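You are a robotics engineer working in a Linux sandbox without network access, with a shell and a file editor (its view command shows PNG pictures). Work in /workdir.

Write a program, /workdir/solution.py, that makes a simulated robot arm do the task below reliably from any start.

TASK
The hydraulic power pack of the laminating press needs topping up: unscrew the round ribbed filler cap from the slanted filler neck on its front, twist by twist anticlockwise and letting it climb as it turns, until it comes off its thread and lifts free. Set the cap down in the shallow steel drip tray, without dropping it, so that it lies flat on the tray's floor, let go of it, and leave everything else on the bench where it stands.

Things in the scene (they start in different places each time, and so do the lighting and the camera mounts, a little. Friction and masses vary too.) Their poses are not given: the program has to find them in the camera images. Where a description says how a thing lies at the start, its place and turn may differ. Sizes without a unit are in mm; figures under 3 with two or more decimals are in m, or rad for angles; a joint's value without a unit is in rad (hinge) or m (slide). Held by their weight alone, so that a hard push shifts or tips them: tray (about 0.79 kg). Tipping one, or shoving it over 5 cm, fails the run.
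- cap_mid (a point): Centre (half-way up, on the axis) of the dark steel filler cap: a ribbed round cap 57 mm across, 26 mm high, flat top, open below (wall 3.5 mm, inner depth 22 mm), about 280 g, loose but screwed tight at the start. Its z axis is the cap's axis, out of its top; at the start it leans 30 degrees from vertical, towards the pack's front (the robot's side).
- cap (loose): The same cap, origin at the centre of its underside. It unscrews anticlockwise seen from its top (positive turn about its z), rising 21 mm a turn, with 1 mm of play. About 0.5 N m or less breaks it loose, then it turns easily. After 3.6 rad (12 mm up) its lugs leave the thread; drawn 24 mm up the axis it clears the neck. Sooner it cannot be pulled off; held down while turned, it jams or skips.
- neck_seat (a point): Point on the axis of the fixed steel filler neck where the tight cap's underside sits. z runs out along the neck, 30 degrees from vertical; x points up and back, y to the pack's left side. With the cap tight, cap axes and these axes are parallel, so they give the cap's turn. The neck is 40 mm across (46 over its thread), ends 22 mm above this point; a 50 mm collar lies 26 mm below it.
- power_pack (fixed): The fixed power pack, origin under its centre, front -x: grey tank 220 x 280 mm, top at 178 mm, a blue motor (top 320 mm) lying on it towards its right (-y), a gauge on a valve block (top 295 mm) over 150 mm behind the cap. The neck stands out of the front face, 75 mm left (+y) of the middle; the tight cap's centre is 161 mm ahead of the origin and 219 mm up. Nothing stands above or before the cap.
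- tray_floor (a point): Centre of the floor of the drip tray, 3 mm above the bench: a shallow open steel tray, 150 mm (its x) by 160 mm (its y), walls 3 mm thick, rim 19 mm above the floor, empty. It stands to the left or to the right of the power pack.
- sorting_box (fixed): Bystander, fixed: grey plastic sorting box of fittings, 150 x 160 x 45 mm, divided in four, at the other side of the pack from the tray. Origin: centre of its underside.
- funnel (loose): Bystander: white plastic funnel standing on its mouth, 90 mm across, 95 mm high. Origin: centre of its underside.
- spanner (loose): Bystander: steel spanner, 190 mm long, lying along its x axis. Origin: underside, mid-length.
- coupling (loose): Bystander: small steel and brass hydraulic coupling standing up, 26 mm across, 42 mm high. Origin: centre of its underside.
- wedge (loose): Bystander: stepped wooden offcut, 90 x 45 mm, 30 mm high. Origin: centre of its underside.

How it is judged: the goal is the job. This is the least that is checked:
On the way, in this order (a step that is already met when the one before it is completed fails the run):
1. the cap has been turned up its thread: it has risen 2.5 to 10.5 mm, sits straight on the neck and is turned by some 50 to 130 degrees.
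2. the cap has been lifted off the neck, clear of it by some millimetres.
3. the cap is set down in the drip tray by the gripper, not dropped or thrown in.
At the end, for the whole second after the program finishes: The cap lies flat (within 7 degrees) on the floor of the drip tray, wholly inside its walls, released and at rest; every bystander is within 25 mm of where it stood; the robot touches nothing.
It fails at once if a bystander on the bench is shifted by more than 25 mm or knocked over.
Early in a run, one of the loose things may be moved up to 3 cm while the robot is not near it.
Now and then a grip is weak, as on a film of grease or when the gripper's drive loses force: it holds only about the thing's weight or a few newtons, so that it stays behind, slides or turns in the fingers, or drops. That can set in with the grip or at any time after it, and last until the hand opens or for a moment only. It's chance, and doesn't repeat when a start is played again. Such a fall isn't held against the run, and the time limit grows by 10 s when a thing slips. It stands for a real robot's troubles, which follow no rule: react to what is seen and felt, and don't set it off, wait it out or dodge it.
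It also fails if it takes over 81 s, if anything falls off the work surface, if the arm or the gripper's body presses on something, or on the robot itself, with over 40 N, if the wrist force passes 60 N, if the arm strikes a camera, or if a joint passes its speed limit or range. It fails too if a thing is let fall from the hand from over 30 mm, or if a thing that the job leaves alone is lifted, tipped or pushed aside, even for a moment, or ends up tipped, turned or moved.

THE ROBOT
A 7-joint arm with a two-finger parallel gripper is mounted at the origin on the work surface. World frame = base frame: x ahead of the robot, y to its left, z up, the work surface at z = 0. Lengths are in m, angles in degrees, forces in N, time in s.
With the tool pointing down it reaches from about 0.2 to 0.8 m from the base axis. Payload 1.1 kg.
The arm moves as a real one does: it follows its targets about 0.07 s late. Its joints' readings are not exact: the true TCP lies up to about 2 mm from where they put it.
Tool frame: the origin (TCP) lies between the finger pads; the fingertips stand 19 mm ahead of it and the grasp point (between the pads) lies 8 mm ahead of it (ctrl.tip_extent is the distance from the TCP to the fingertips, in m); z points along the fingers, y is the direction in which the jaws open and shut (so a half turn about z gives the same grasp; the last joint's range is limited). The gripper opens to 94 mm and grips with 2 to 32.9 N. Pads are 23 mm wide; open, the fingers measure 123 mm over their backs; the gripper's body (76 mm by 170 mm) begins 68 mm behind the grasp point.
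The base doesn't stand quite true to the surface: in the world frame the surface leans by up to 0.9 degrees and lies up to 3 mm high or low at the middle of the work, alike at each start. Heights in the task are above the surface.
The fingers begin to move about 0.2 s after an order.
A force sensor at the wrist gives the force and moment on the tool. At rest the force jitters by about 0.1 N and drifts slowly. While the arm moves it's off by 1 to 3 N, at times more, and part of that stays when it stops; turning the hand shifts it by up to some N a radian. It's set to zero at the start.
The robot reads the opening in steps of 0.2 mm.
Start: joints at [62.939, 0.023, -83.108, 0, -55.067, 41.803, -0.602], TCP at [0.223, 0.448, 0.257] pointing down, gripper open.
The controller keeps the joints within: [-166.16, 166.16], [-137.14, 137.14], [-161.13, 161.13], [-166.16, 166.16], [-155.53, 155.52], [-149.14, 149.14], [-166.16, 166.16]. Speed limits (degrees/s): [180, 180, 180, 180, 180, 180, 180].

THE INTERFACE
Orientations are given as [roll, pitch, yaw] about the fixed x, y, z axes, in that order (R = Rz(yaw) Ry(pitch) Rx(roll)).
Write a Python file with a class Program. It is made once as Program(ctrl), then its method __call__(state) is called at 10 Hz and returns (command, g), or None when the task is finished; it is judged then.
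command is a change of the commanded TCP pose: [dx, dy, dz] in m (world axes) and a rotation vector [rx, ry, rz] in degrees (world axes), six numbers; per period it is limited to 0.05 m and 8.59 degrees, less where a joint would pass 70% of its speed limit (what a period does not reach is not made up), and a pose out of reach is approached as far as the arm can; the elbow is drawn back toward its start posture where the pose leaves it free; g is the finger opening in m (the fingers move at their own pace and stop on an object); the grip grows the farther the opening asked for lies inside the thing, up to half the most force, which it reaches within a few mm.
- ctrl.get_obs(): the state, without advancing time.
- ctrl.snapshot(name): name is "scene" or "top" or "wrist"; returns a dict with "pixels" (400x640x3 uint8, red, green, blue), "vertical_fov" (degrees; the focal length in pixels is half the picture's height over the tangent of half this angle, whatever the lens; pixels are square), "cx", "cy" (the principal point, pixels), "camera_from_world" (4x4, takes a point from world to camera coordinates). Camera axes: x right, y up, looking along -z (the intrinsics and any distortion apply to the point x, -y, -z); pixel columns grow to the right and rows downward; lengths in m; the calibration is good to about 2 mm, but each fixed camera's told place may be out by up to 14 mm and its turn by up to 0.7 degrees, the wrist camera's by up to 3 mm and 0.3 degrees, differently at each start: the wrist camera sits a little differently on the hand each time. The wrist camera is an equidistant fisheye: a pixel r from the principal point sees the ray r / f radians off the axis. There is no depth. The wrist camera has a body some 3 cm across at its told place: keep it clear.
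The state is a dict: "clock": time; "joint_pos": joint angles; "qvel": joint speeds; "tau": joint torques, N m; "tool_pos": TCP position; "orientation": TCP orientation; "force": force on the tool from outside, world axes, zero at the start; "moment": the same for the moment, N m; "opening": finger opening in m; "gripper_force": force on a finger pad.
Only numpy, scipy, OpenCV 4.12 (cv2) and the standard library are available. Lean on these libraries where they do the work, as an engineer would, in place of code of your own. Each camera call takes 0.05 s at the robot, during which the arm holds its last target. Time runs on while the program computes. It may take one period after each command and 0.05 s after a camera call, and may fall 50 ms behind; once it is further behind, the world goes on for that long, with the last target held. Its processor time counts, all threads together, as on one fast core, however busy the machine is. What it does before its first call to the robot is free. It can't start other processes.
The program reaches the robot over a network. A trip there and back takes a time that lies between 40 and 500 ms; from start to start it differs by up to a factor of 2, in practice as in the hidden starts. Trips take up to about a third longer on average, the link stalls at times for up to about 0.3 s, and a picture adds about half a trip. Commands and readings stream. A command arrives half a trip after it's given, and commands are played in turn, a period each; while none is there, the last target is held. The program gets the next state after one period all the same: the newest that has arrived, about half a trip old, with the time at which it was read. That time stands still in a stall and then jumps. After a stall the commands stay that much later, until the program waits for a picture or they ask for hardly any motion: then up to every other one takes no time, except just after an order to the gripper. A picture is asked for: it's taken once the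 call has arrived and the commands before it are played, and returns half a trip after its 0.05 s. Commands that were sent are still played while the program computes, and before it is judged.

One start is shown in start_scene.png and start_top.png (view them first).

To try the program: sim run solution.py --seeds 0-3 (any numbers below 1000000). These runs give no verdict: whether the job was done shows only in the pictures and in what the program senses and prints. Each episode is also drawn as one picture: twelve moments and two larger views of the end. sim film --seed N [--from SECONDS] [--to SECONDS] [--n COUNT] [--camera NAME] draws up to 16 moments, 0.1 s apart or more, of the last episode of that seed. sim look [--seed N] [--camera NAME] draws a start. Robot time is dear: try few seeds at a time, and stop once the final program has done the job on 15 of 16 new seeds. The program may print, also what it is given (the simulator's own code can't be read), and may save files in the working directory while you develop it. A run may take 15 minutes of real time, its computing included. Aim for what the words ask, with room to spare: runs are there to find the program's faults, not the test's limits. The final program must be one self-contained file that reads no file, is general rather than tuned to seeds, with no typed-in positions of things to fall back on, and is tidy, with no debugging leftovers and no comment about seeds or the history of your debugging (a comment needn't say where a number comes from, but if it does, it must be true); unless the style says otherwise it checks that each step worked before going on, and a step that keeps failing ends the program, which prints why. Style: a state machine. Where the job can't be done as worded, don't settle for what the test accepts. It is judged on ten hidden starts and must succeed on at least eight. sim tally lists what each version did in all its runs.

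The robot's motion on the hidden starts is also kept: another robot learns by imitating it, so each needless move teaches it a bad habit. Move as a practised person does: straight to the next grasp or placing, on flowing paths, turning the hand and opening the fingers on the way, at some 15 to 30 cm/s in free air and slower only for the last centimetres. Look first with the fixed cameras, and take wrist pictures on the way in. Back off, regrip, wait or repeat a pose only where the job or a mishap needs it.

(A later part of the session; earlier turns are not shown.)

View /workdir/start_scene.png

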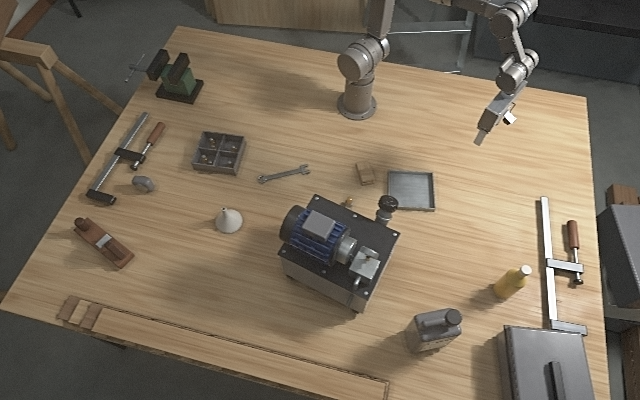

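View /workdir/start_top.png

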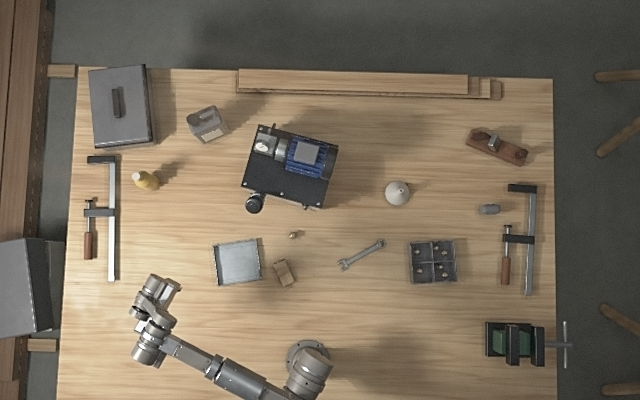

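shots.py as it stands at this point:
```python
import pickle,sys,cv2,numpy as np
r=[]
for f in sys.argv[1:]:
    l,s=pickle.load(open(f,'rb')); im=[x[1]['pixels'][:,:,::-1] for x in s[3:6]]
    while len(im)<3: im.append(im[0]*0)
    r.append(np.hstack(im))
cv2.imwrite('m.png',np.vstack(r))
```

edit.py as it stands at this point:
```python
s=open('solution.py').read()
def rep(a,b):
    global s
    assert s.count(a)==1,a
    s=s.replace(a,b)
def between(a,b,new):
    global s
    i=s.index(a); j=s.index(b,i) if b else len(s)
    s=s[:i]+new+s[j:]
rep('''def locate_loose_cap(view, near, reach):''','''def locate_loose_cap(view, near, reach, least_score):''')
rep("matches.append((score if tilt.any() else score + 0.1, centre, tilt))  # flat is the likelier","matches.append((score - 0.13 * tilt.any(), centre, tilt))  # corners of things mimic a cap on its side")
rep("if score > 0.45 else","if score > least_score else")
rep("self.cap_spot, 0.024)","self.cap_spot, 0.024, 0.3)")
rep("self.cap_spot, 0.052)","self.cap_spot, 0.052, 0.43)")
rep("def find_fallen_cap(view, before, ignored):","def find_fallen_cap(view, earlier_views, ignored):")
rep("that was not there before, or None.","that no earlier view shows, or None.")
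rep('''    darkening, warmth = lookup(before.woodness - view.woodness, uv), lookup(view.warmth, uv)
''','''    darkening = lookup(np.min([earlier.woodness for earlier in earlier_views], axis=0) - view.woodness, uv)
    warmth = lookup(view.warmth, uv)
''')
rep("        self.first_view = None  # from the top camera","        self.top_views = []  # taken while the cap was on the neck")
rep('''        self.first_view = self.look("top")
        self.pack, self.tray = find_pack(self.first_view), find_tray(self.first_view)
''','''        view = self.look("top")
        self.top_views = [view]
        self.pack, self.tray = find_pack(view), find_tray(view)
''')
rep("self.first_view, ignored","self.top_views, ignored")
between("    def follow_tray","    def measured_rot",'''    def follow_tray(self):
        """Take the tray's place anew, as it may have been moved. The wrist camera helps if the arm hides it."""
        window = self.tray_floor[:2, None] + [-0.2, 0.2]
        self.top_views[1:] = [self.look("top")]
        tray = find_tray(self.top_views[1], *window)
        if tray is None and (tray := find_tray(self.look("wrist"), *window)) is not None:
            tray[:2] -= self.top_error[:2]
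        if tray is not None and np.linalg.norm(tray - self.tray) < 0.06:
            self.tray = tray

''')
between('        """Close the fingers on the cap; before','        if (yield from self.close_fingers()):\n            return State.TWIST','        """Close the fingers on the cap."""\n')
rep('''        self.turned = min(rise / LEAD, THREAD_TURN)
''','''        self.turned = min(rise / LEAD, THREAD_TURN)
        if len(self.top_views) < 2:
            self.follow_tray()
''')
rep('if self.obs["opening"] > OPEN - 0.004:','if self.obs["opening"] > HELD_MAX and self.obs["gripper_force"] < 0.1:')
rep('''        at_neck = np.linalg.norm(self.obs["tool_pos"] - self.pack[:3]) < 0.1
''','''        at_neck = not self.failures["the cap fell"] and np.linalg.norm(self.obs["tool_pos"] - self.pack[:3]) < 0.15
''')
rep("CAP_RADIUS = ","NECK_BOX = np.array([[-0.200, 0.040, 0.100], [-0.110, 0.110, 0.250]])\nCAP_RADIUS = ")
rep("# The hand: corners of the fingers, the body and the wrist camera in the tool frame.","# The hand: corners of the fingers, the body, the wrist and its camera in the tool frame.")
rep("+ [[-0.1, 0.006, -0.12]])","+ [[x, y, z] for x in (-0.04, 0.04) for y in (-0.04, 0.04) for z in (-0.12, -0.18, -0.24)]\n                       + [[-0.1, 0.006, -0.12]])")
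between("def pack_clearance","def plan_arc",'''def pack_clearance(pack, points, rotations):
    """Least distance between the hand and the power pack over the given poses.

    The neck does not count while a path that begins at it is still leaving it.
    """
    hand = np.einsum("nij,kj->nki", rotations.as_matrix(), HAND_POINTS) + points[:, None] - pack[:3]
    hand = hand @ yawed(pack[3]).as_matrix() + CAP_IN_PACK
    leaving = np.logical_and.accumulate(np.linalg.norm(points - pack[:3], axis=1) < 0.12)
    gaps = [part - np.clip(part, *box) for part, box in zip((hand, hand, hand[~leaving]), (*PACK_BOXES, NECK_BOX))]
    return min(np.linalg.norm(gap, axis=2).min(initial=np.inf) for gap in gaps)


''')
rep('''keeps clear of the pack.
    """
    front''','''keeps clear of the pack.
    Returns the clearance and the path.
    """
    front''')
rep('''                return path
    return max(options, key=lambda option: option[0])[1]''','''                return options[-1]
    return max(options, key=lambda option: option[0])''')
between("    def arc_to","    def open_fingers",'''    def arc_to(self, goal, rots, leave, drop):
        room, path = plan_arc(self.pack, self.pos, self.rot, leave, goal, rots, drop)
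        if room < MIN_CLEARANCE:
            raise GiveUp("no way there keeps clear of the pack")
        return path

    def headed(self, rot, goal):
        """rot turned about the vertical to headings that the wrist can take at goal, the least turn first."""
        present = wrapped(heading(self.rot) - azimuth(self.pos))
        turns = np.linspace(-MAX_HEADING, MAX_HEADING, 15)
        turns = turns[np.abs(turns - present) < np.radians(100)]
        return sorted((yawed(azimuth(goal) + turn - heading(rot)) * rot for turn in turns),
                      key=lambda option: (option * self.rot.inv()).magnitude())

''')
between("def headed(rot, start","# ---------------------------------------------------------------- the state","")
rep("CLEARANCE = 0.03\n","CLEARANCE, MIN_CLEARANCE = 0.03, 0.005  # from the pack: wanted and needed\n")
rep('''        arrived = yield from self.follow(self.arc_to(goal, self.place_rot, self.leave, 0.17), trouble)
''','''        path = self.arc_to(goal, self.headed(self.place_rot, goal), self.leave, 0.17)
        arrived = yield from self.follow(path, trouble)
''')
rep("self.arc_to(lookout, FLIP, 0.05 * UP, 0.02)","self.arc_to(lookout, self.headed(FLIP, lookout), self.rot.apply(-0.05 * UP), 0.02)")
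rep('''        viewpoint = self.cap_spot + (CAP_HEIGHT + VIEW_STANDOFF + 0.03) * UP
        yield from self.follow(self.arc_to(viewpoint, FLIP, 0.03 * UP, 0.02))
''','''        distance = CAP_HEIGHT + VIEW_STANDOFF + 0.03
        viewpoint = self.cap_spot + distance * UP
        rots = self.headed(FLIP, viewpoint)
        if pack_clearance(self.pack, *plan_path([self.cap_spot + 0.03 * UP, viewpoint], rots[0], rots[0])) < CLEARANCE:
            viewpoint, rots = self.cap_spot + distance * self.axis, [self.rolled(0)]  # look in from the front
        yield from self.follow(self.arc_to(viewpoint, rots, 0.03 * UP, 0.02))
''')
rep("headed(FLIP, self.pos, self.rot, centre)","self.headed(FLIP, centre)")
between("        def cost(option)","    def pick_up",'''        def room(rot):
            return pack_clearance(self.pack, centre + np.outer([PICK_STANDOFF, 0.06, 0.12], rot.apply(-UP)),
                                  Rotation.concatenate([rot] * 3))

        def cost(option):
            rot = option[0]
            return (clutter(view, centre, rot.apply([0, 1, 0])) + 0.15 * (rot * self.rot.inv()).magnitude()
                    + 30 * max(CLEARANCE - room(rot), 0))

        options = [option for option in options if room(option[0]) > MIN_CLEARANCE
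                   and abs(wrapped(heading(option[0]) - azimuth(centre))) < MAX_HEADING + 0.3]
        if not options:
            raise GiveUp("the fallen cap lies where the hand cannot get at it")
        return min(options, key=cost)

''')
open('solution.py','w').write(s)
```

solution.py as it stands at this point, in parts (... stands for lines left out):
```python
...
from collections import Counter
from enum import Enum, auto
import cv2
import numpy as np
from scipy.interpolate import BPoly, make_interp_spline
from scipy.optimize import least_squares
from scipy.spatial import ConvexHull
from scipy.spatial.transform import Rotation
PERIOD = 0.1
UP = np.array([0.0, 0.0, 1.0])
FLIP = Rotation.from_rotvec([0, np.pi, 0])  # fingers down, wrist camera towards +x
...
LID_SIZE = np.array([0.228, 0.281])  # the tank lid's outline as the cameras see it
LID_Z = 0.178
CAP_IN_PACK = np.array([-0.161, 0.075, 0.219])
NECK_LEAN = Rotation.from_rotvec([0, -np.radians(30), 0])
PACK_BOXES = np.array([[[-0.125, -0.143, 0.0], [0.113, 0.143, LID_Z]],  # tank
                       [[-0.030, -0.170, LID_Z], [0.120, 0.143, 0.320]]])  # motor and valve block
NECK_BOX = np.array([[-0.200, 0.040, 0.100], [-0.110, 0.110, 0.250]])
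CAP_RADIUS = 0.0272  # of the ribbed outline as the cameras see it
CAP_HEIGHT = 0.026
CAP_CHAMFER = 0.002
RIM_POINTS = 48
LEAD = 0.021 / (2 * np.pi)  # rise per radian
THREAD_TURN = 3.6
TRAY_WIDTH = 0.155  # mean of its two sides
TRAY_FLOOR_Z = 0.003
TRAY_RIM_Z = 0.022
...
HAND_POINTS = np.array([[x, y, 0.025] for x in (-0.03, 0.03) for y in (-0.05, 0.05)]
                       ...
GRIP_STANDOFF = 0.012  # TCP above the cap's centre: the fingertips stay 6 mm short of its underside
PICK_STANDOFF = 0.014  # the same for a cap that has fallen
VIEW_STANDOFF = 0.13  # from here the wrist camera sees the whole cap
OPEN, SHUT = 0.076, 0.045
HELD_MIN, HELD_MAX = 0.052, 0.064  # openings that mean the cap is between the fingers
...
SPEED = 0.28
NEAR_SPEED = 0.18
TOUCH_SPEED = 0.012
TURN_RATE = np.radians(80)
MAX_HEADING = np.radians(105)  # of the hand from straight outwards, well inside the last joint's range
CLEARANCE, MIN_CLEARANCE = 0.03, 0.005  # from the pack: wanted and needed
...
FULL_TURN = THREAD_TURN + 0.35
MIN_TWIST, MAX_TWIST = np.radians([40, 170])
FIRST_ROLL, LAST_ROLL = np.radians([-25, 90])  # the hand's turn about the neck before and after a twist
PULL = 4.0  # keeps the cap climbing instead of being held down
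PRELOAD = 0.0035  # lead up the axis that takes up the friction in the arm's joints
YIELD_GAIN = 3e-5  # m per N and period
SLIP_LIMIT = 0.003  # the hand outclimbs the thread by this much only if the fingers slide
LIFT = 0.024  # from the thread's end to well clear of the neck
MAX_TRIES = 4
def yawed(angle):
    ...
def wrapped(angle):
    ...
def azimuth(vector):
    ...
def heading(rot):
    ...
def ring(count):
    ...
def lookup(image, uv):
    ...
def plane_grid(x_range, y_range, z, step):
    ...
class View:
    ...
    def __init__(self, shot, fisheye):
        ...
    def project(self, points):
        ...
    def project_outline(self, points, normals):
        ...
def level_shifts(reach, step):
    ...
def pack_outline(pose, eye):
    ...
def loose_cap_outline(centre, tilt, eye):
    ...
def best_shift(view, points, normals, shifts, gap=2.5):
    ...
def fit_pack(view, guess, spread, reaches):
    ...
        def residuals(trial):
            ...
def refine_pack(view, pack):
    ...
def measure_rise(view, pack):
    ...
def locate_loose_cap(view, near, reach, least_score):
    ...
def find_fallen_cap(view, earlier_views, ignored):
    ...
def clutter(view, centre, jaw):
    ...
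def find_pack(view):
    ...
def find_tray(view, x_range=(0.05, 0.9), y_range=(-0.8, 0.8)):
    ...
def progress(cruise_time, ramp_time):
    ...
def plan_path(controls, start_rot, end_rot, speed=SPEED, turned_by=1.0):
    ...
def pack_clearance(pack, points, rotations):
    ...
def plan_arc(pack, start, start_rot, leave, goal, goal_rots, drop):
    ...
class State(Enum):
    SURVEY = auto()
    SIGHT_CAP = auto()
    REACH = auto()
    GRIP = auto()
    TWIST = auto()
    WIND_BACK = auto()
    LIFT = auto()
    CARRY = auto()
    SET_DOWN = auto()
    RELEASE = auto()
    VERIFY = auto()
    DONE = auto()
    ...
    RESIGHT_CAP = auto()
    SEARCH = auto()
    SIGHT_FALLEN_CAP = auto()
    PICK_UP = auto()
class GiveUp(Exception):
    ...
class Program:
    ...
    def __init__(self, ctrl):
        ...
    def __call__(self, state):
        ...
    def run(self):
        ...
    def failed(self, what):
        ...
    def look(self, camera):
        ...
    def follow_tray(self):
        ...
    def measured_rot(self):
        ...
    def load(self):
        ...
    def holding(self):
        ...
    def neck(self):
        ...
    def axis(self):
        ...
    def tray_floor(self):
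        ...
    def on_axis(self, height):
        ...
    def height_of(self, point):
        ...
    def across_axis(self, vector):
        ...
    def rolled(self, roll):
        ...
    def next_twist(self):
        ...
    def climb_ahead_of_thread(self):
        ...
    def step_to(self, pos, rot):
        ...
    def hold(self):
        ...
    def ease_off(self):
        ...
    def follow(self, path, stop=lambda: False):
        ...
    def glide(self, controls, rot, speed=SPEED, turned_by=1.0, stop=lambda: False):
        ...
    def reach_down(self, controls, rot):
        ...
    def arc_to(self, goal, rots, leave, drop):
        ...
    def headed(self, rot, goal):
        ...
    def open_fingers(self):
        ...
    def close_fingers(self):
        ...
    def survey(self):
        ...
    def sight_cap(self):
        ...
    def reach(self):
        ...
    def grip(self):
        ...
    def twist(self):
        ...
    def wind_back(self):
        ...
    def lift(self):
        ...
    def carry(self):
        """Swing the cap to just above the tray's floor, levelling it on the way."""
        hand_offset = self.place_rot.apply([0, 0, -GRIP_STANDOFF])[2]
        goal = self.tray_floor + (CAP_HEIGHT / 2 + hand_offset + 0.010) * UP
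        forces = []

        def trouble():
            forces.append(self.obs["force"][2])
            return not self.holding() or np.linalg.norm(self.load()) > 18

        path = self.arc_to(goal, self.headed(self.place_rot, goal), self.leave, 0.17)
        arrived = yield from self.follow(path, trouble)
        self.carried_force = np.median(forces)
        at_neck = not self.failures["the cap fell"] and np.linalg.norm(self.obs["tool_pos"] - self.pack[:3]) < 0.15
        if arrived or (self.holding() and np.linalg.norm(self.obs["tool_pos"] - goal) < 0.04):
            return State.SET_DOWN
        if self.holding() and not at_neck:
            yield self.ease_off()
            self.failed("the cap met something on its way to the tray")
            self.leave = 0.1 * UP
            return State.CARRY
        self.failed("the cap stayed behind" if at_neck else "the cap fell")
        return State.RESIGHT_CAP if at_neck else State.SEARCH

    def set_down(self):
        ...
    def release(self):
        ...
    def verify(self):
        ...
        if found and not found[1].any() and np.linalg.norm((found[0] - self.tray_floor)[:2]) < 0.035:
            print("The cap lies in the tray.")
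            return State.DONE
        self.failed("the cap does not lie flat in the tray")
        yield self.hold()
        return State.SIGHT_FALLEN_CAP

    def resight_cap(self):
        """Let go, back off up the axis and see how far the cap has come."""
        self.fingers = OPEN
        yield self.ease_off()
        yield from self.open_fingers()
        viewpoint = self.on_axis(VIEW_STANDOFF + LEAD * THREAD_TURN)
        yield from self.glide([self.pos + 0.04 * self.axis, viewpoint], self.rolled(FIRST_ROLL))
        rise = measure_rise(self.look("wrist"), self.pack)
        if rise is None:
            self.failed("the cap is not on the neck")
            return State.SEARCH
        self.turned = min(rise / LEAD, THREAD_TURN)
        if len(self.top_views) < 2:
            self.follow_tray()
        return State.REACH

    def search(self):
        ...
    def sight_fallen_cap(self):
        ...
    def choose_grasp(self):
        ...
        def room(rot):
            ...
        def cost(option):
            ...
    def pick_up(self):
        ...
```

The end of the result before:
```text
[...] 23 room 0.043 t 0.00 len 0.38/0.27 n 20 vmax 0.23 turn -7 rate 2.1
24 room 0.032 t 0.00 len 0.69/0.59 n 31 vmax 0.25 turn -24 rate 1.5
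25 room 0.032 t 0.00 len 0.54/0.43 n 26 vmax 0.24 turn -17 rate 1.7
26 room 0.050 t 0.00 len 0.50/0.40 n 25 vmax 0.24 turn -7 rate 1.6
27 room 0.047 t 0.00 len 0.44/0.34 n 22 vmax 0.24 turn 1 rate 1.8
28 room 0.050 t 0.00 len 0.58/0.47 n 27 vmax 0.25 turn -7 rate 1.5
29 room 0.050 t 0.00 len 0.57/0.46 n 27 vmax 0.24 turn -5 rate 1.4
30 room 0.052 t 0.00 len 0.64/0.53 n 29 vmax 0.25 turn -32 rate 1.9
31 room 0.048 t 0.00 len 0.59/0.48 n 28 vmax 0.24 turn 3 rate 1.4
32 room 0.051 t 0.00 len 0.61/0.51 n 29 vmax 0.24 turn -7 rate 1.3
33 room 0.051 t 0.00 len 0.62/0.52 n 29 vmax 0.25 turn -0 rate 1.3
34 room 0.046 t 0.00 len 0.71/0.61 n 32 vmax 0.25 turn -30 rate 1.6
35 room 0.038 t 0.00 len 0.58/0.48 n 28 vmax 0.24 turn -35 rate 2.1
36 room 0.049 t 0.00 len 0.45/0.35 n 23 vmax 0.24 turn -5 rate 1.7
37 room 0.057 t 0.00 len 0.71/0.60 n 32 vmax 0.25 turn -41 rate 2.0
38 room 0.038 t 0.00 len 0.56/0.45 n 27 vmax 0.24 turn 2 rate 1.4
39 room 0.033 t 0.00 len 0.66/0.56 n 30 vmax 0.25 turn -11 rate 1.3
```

```bash
cd /workdir; cp ed.py edit.py; cat >> edit.py <<'E'
rep('at_neck = not self.failures["the cap fell"] and np','at_neck = np')
open('solution.py','w').write(s)
E
python3 edit.py; cat > inj3.txt <<'E'
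def HOOK_OUT(s,r):
    done=any(e['name'] in('search','resight_cap') for e in s.log)
    n=sum(e['name']=='carry' for e in s.log)
    if not done and s.pack is not None and s.tray[1]>0:
        if s.pack[1]<-.04 and (s.name=='lift' or s.name=='carry' and n<3): return r[0],0.0595
        if s.pack[1]>=-.04 and s.name=='carry' and n in(1,2,3): return r[0],0.0595
    return r
_c=Program.carry
def carry(s):
    if s.tray[1]<0 and not hasattr(s,'did'):
        s.did=1; print('inject: lay on side')
        g=s.tray_floor+.075*UP; rot=yawed(azimuth(g))*Rotation.from_rotvec([0,-1.35,0])*FLIP
        yield from s.glide([s.pos+.08*s.axis,g*[.8,.8,0]+.25*UP,g+.15*UP,g],rot,.2)
        s.fingers=OPEN
        for _ in range(8): yield s.hold()
        yield from s.glide([s.pos+.15*UP],s.rot)
        return State.SEARCH
    return (yield from _c(s))
Program.carry=carry
E
cat solution.py wrap.txt inj3.txt > devdrop.py; sim run devdrop.py --seeds 22,24,25,26 | grep -v drawn; python3 shots.py $(ls -tr data/s_* | tail -4)
```

View /workdir/m.png

```text
seed 22: ran (27.94 s, 0.34 s of it while the program computed)
  peaks (forces smoothed over 0.04 s; joint_speed as a share of its limit): {'wrist_N': 19.27, 'joint_speed': 0.37}
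  printed:
    14.3 s: the cap stayed behind
    The cap lies in the tray.
    data/s_0.537_-0.079.pkl tray [0.394 0.383 0.003] err [ 0.002  0.005 -0.003]
seed 24: stopped at 33.42 s: the force at the wrist passed 60 N (33.42 s, 0.42 s of it while the program computed)
  peaks (forces smoothed over 0.04 s; joint_speed as a share of its limit): {'wrist_N': 61.37, 'joint_speed': 0.7}
  printed:
    inject: lay on side
    25.7 s: the hand met something on its way to the cap
    29.8 s: the hand met something on its way to the cap
    33.3 s: the hand met something on its way to the cap
seed 25: stopped at 30.31 s: the force at the wrist passed 60 N (30.31 s, 0.58 s of it while the program computed)
  peaks (forces smoothed over 0.04 s; joint_speed as a share of its limit): {'wrist_N': 64.77, 'joint_speed': 0.7}
  printed:
    inject: lay on side
    23.8 s: the wrist camera does not find the fallen cap
seed 26: stopped at 28.68 s: the force at the wrist passed 60 N (28.68 s, 0.48 s of it while the program computed)
  peaks (forces smoothed over 0.04 s; joint_speed as a share of its limit): {'wrist_N': 66.47, 'joint_speed': 0.46}
  printed:
    13.9 s: the cap stayed behind
    16.5 s: the cap is not on the neck
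    21.6 s: the hand met something on its way to the cap
    25.0 s: the hand met something on its way to the cap
4 run
```

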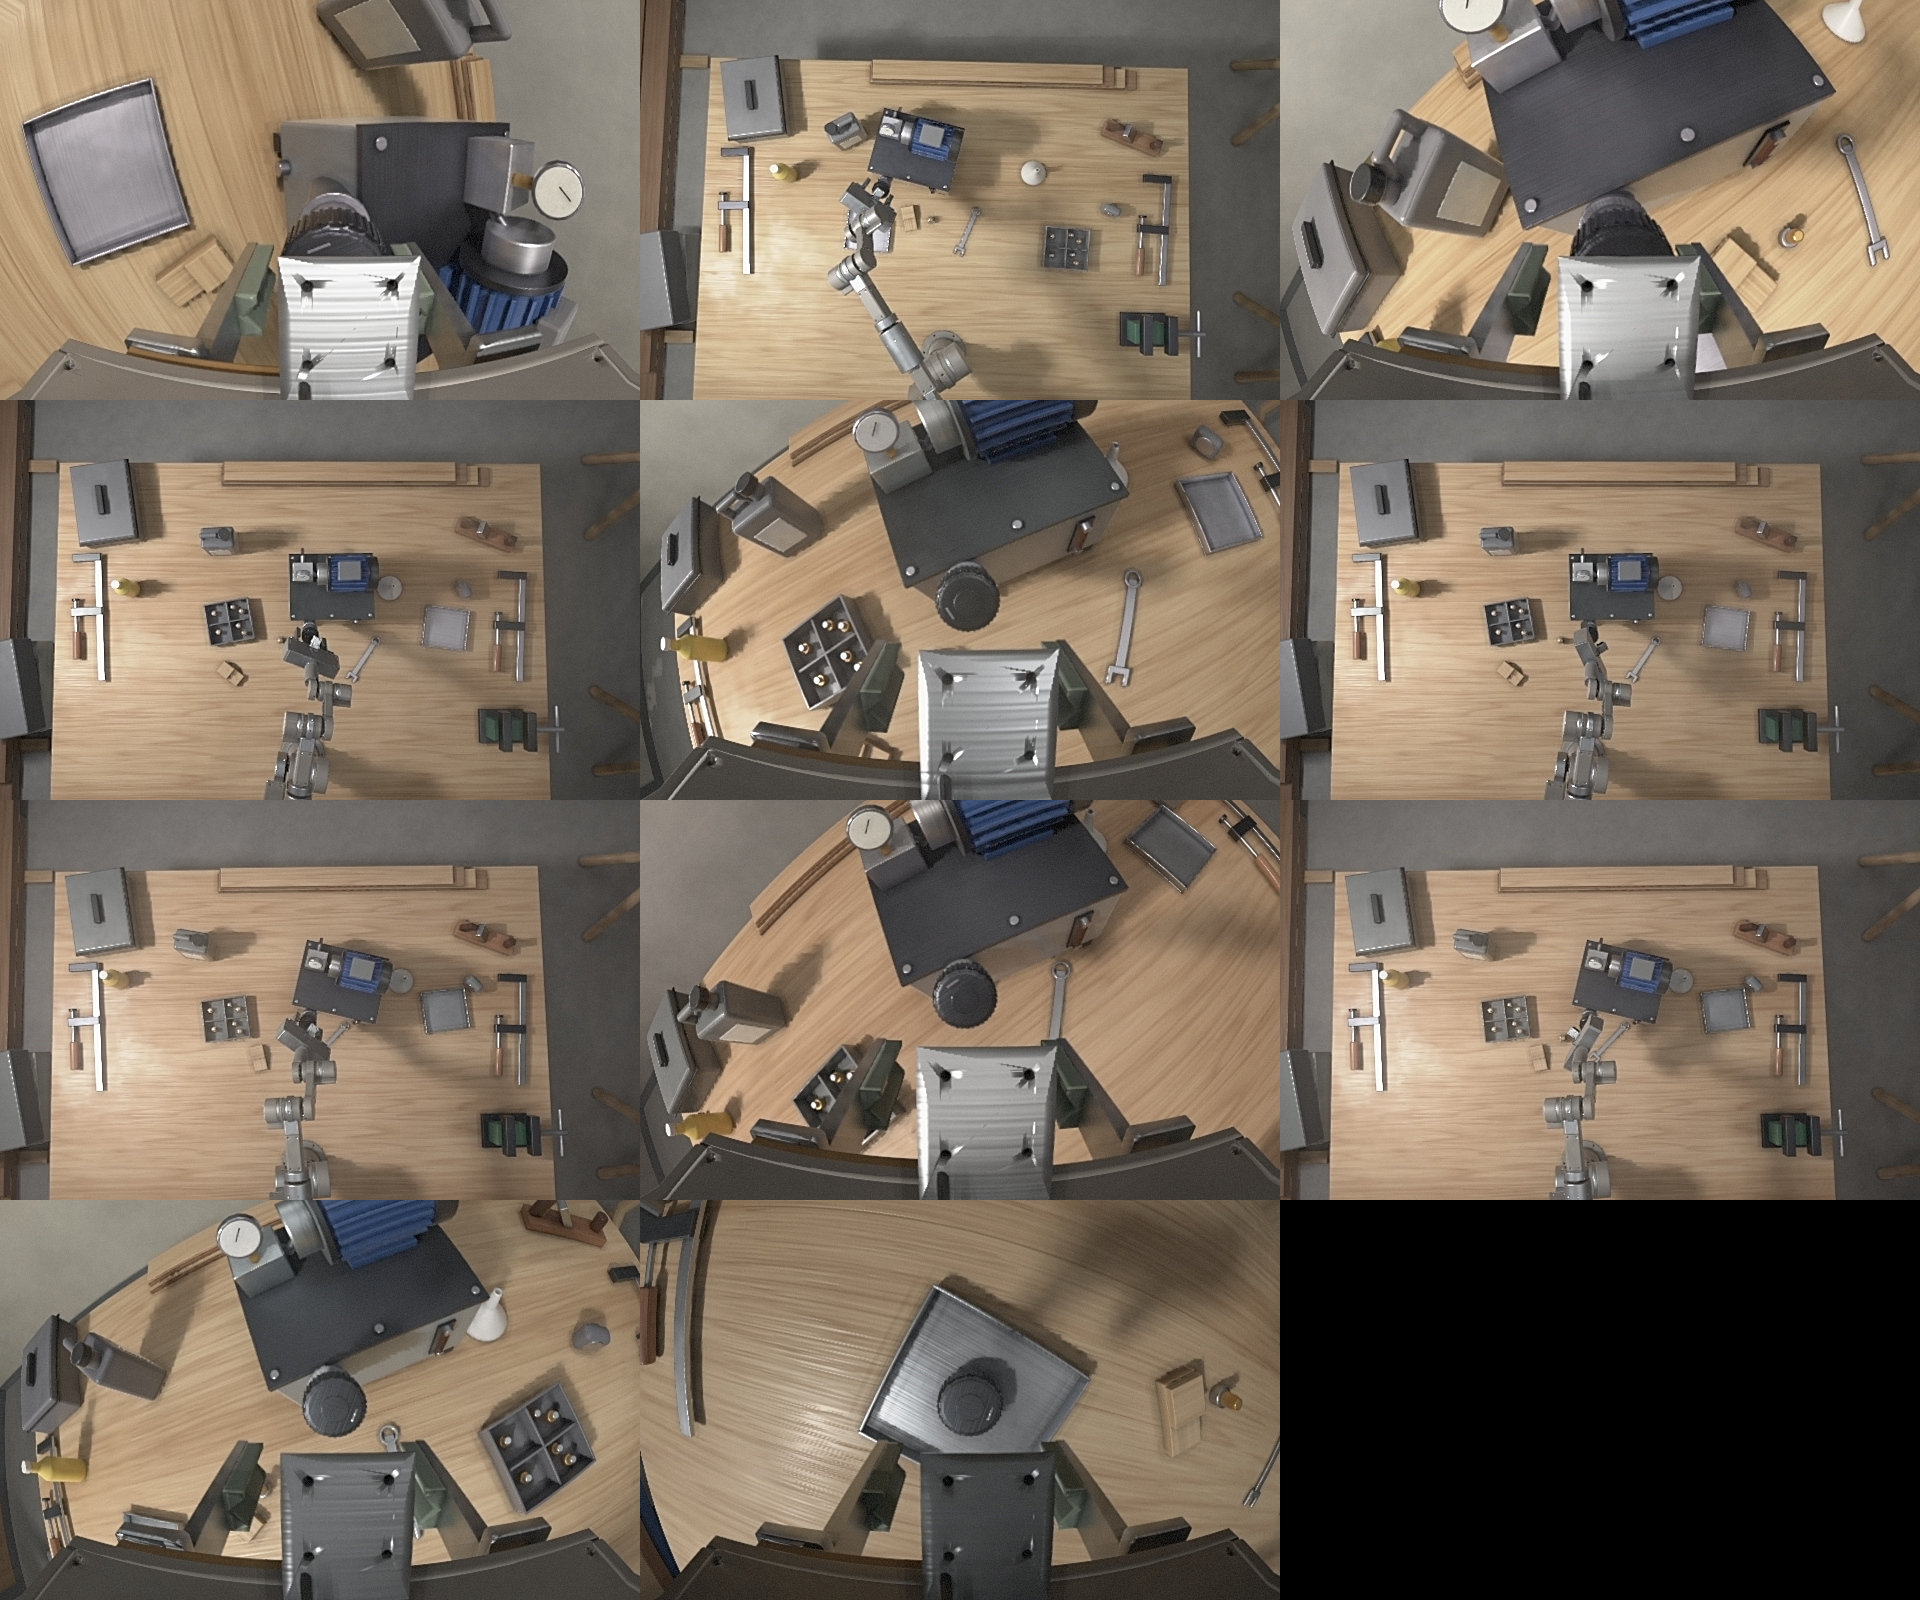

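```bash
cd /workdir; sim film --seed 24 --from 20 --to 33.4 --n 16;  sim film --seed 25 --from 17 --to 30.3 --n 16; sim film --seed 26 --from 14 --to 28.6 --n 16 --camera wrist; ls -t pics | head -8
```

```text
picture: /workdir/pics/part_2_24.png
picture: /workdir/pics/part_3_25.png
picture: /workdir/pics/part_4_26.png
part_4_26.png
part_3_25.png
part_2_24.png
film_30_26.png
film_30_25.png
film_30_24.png
film_30_22.png
part_1_22.png
```

View /workdir/pics/part_2_24.png

View /workdir/pics/film_30_25.png

View /workdir/pics/part_4_26.png

View /workdir/pics/film_30_24.png

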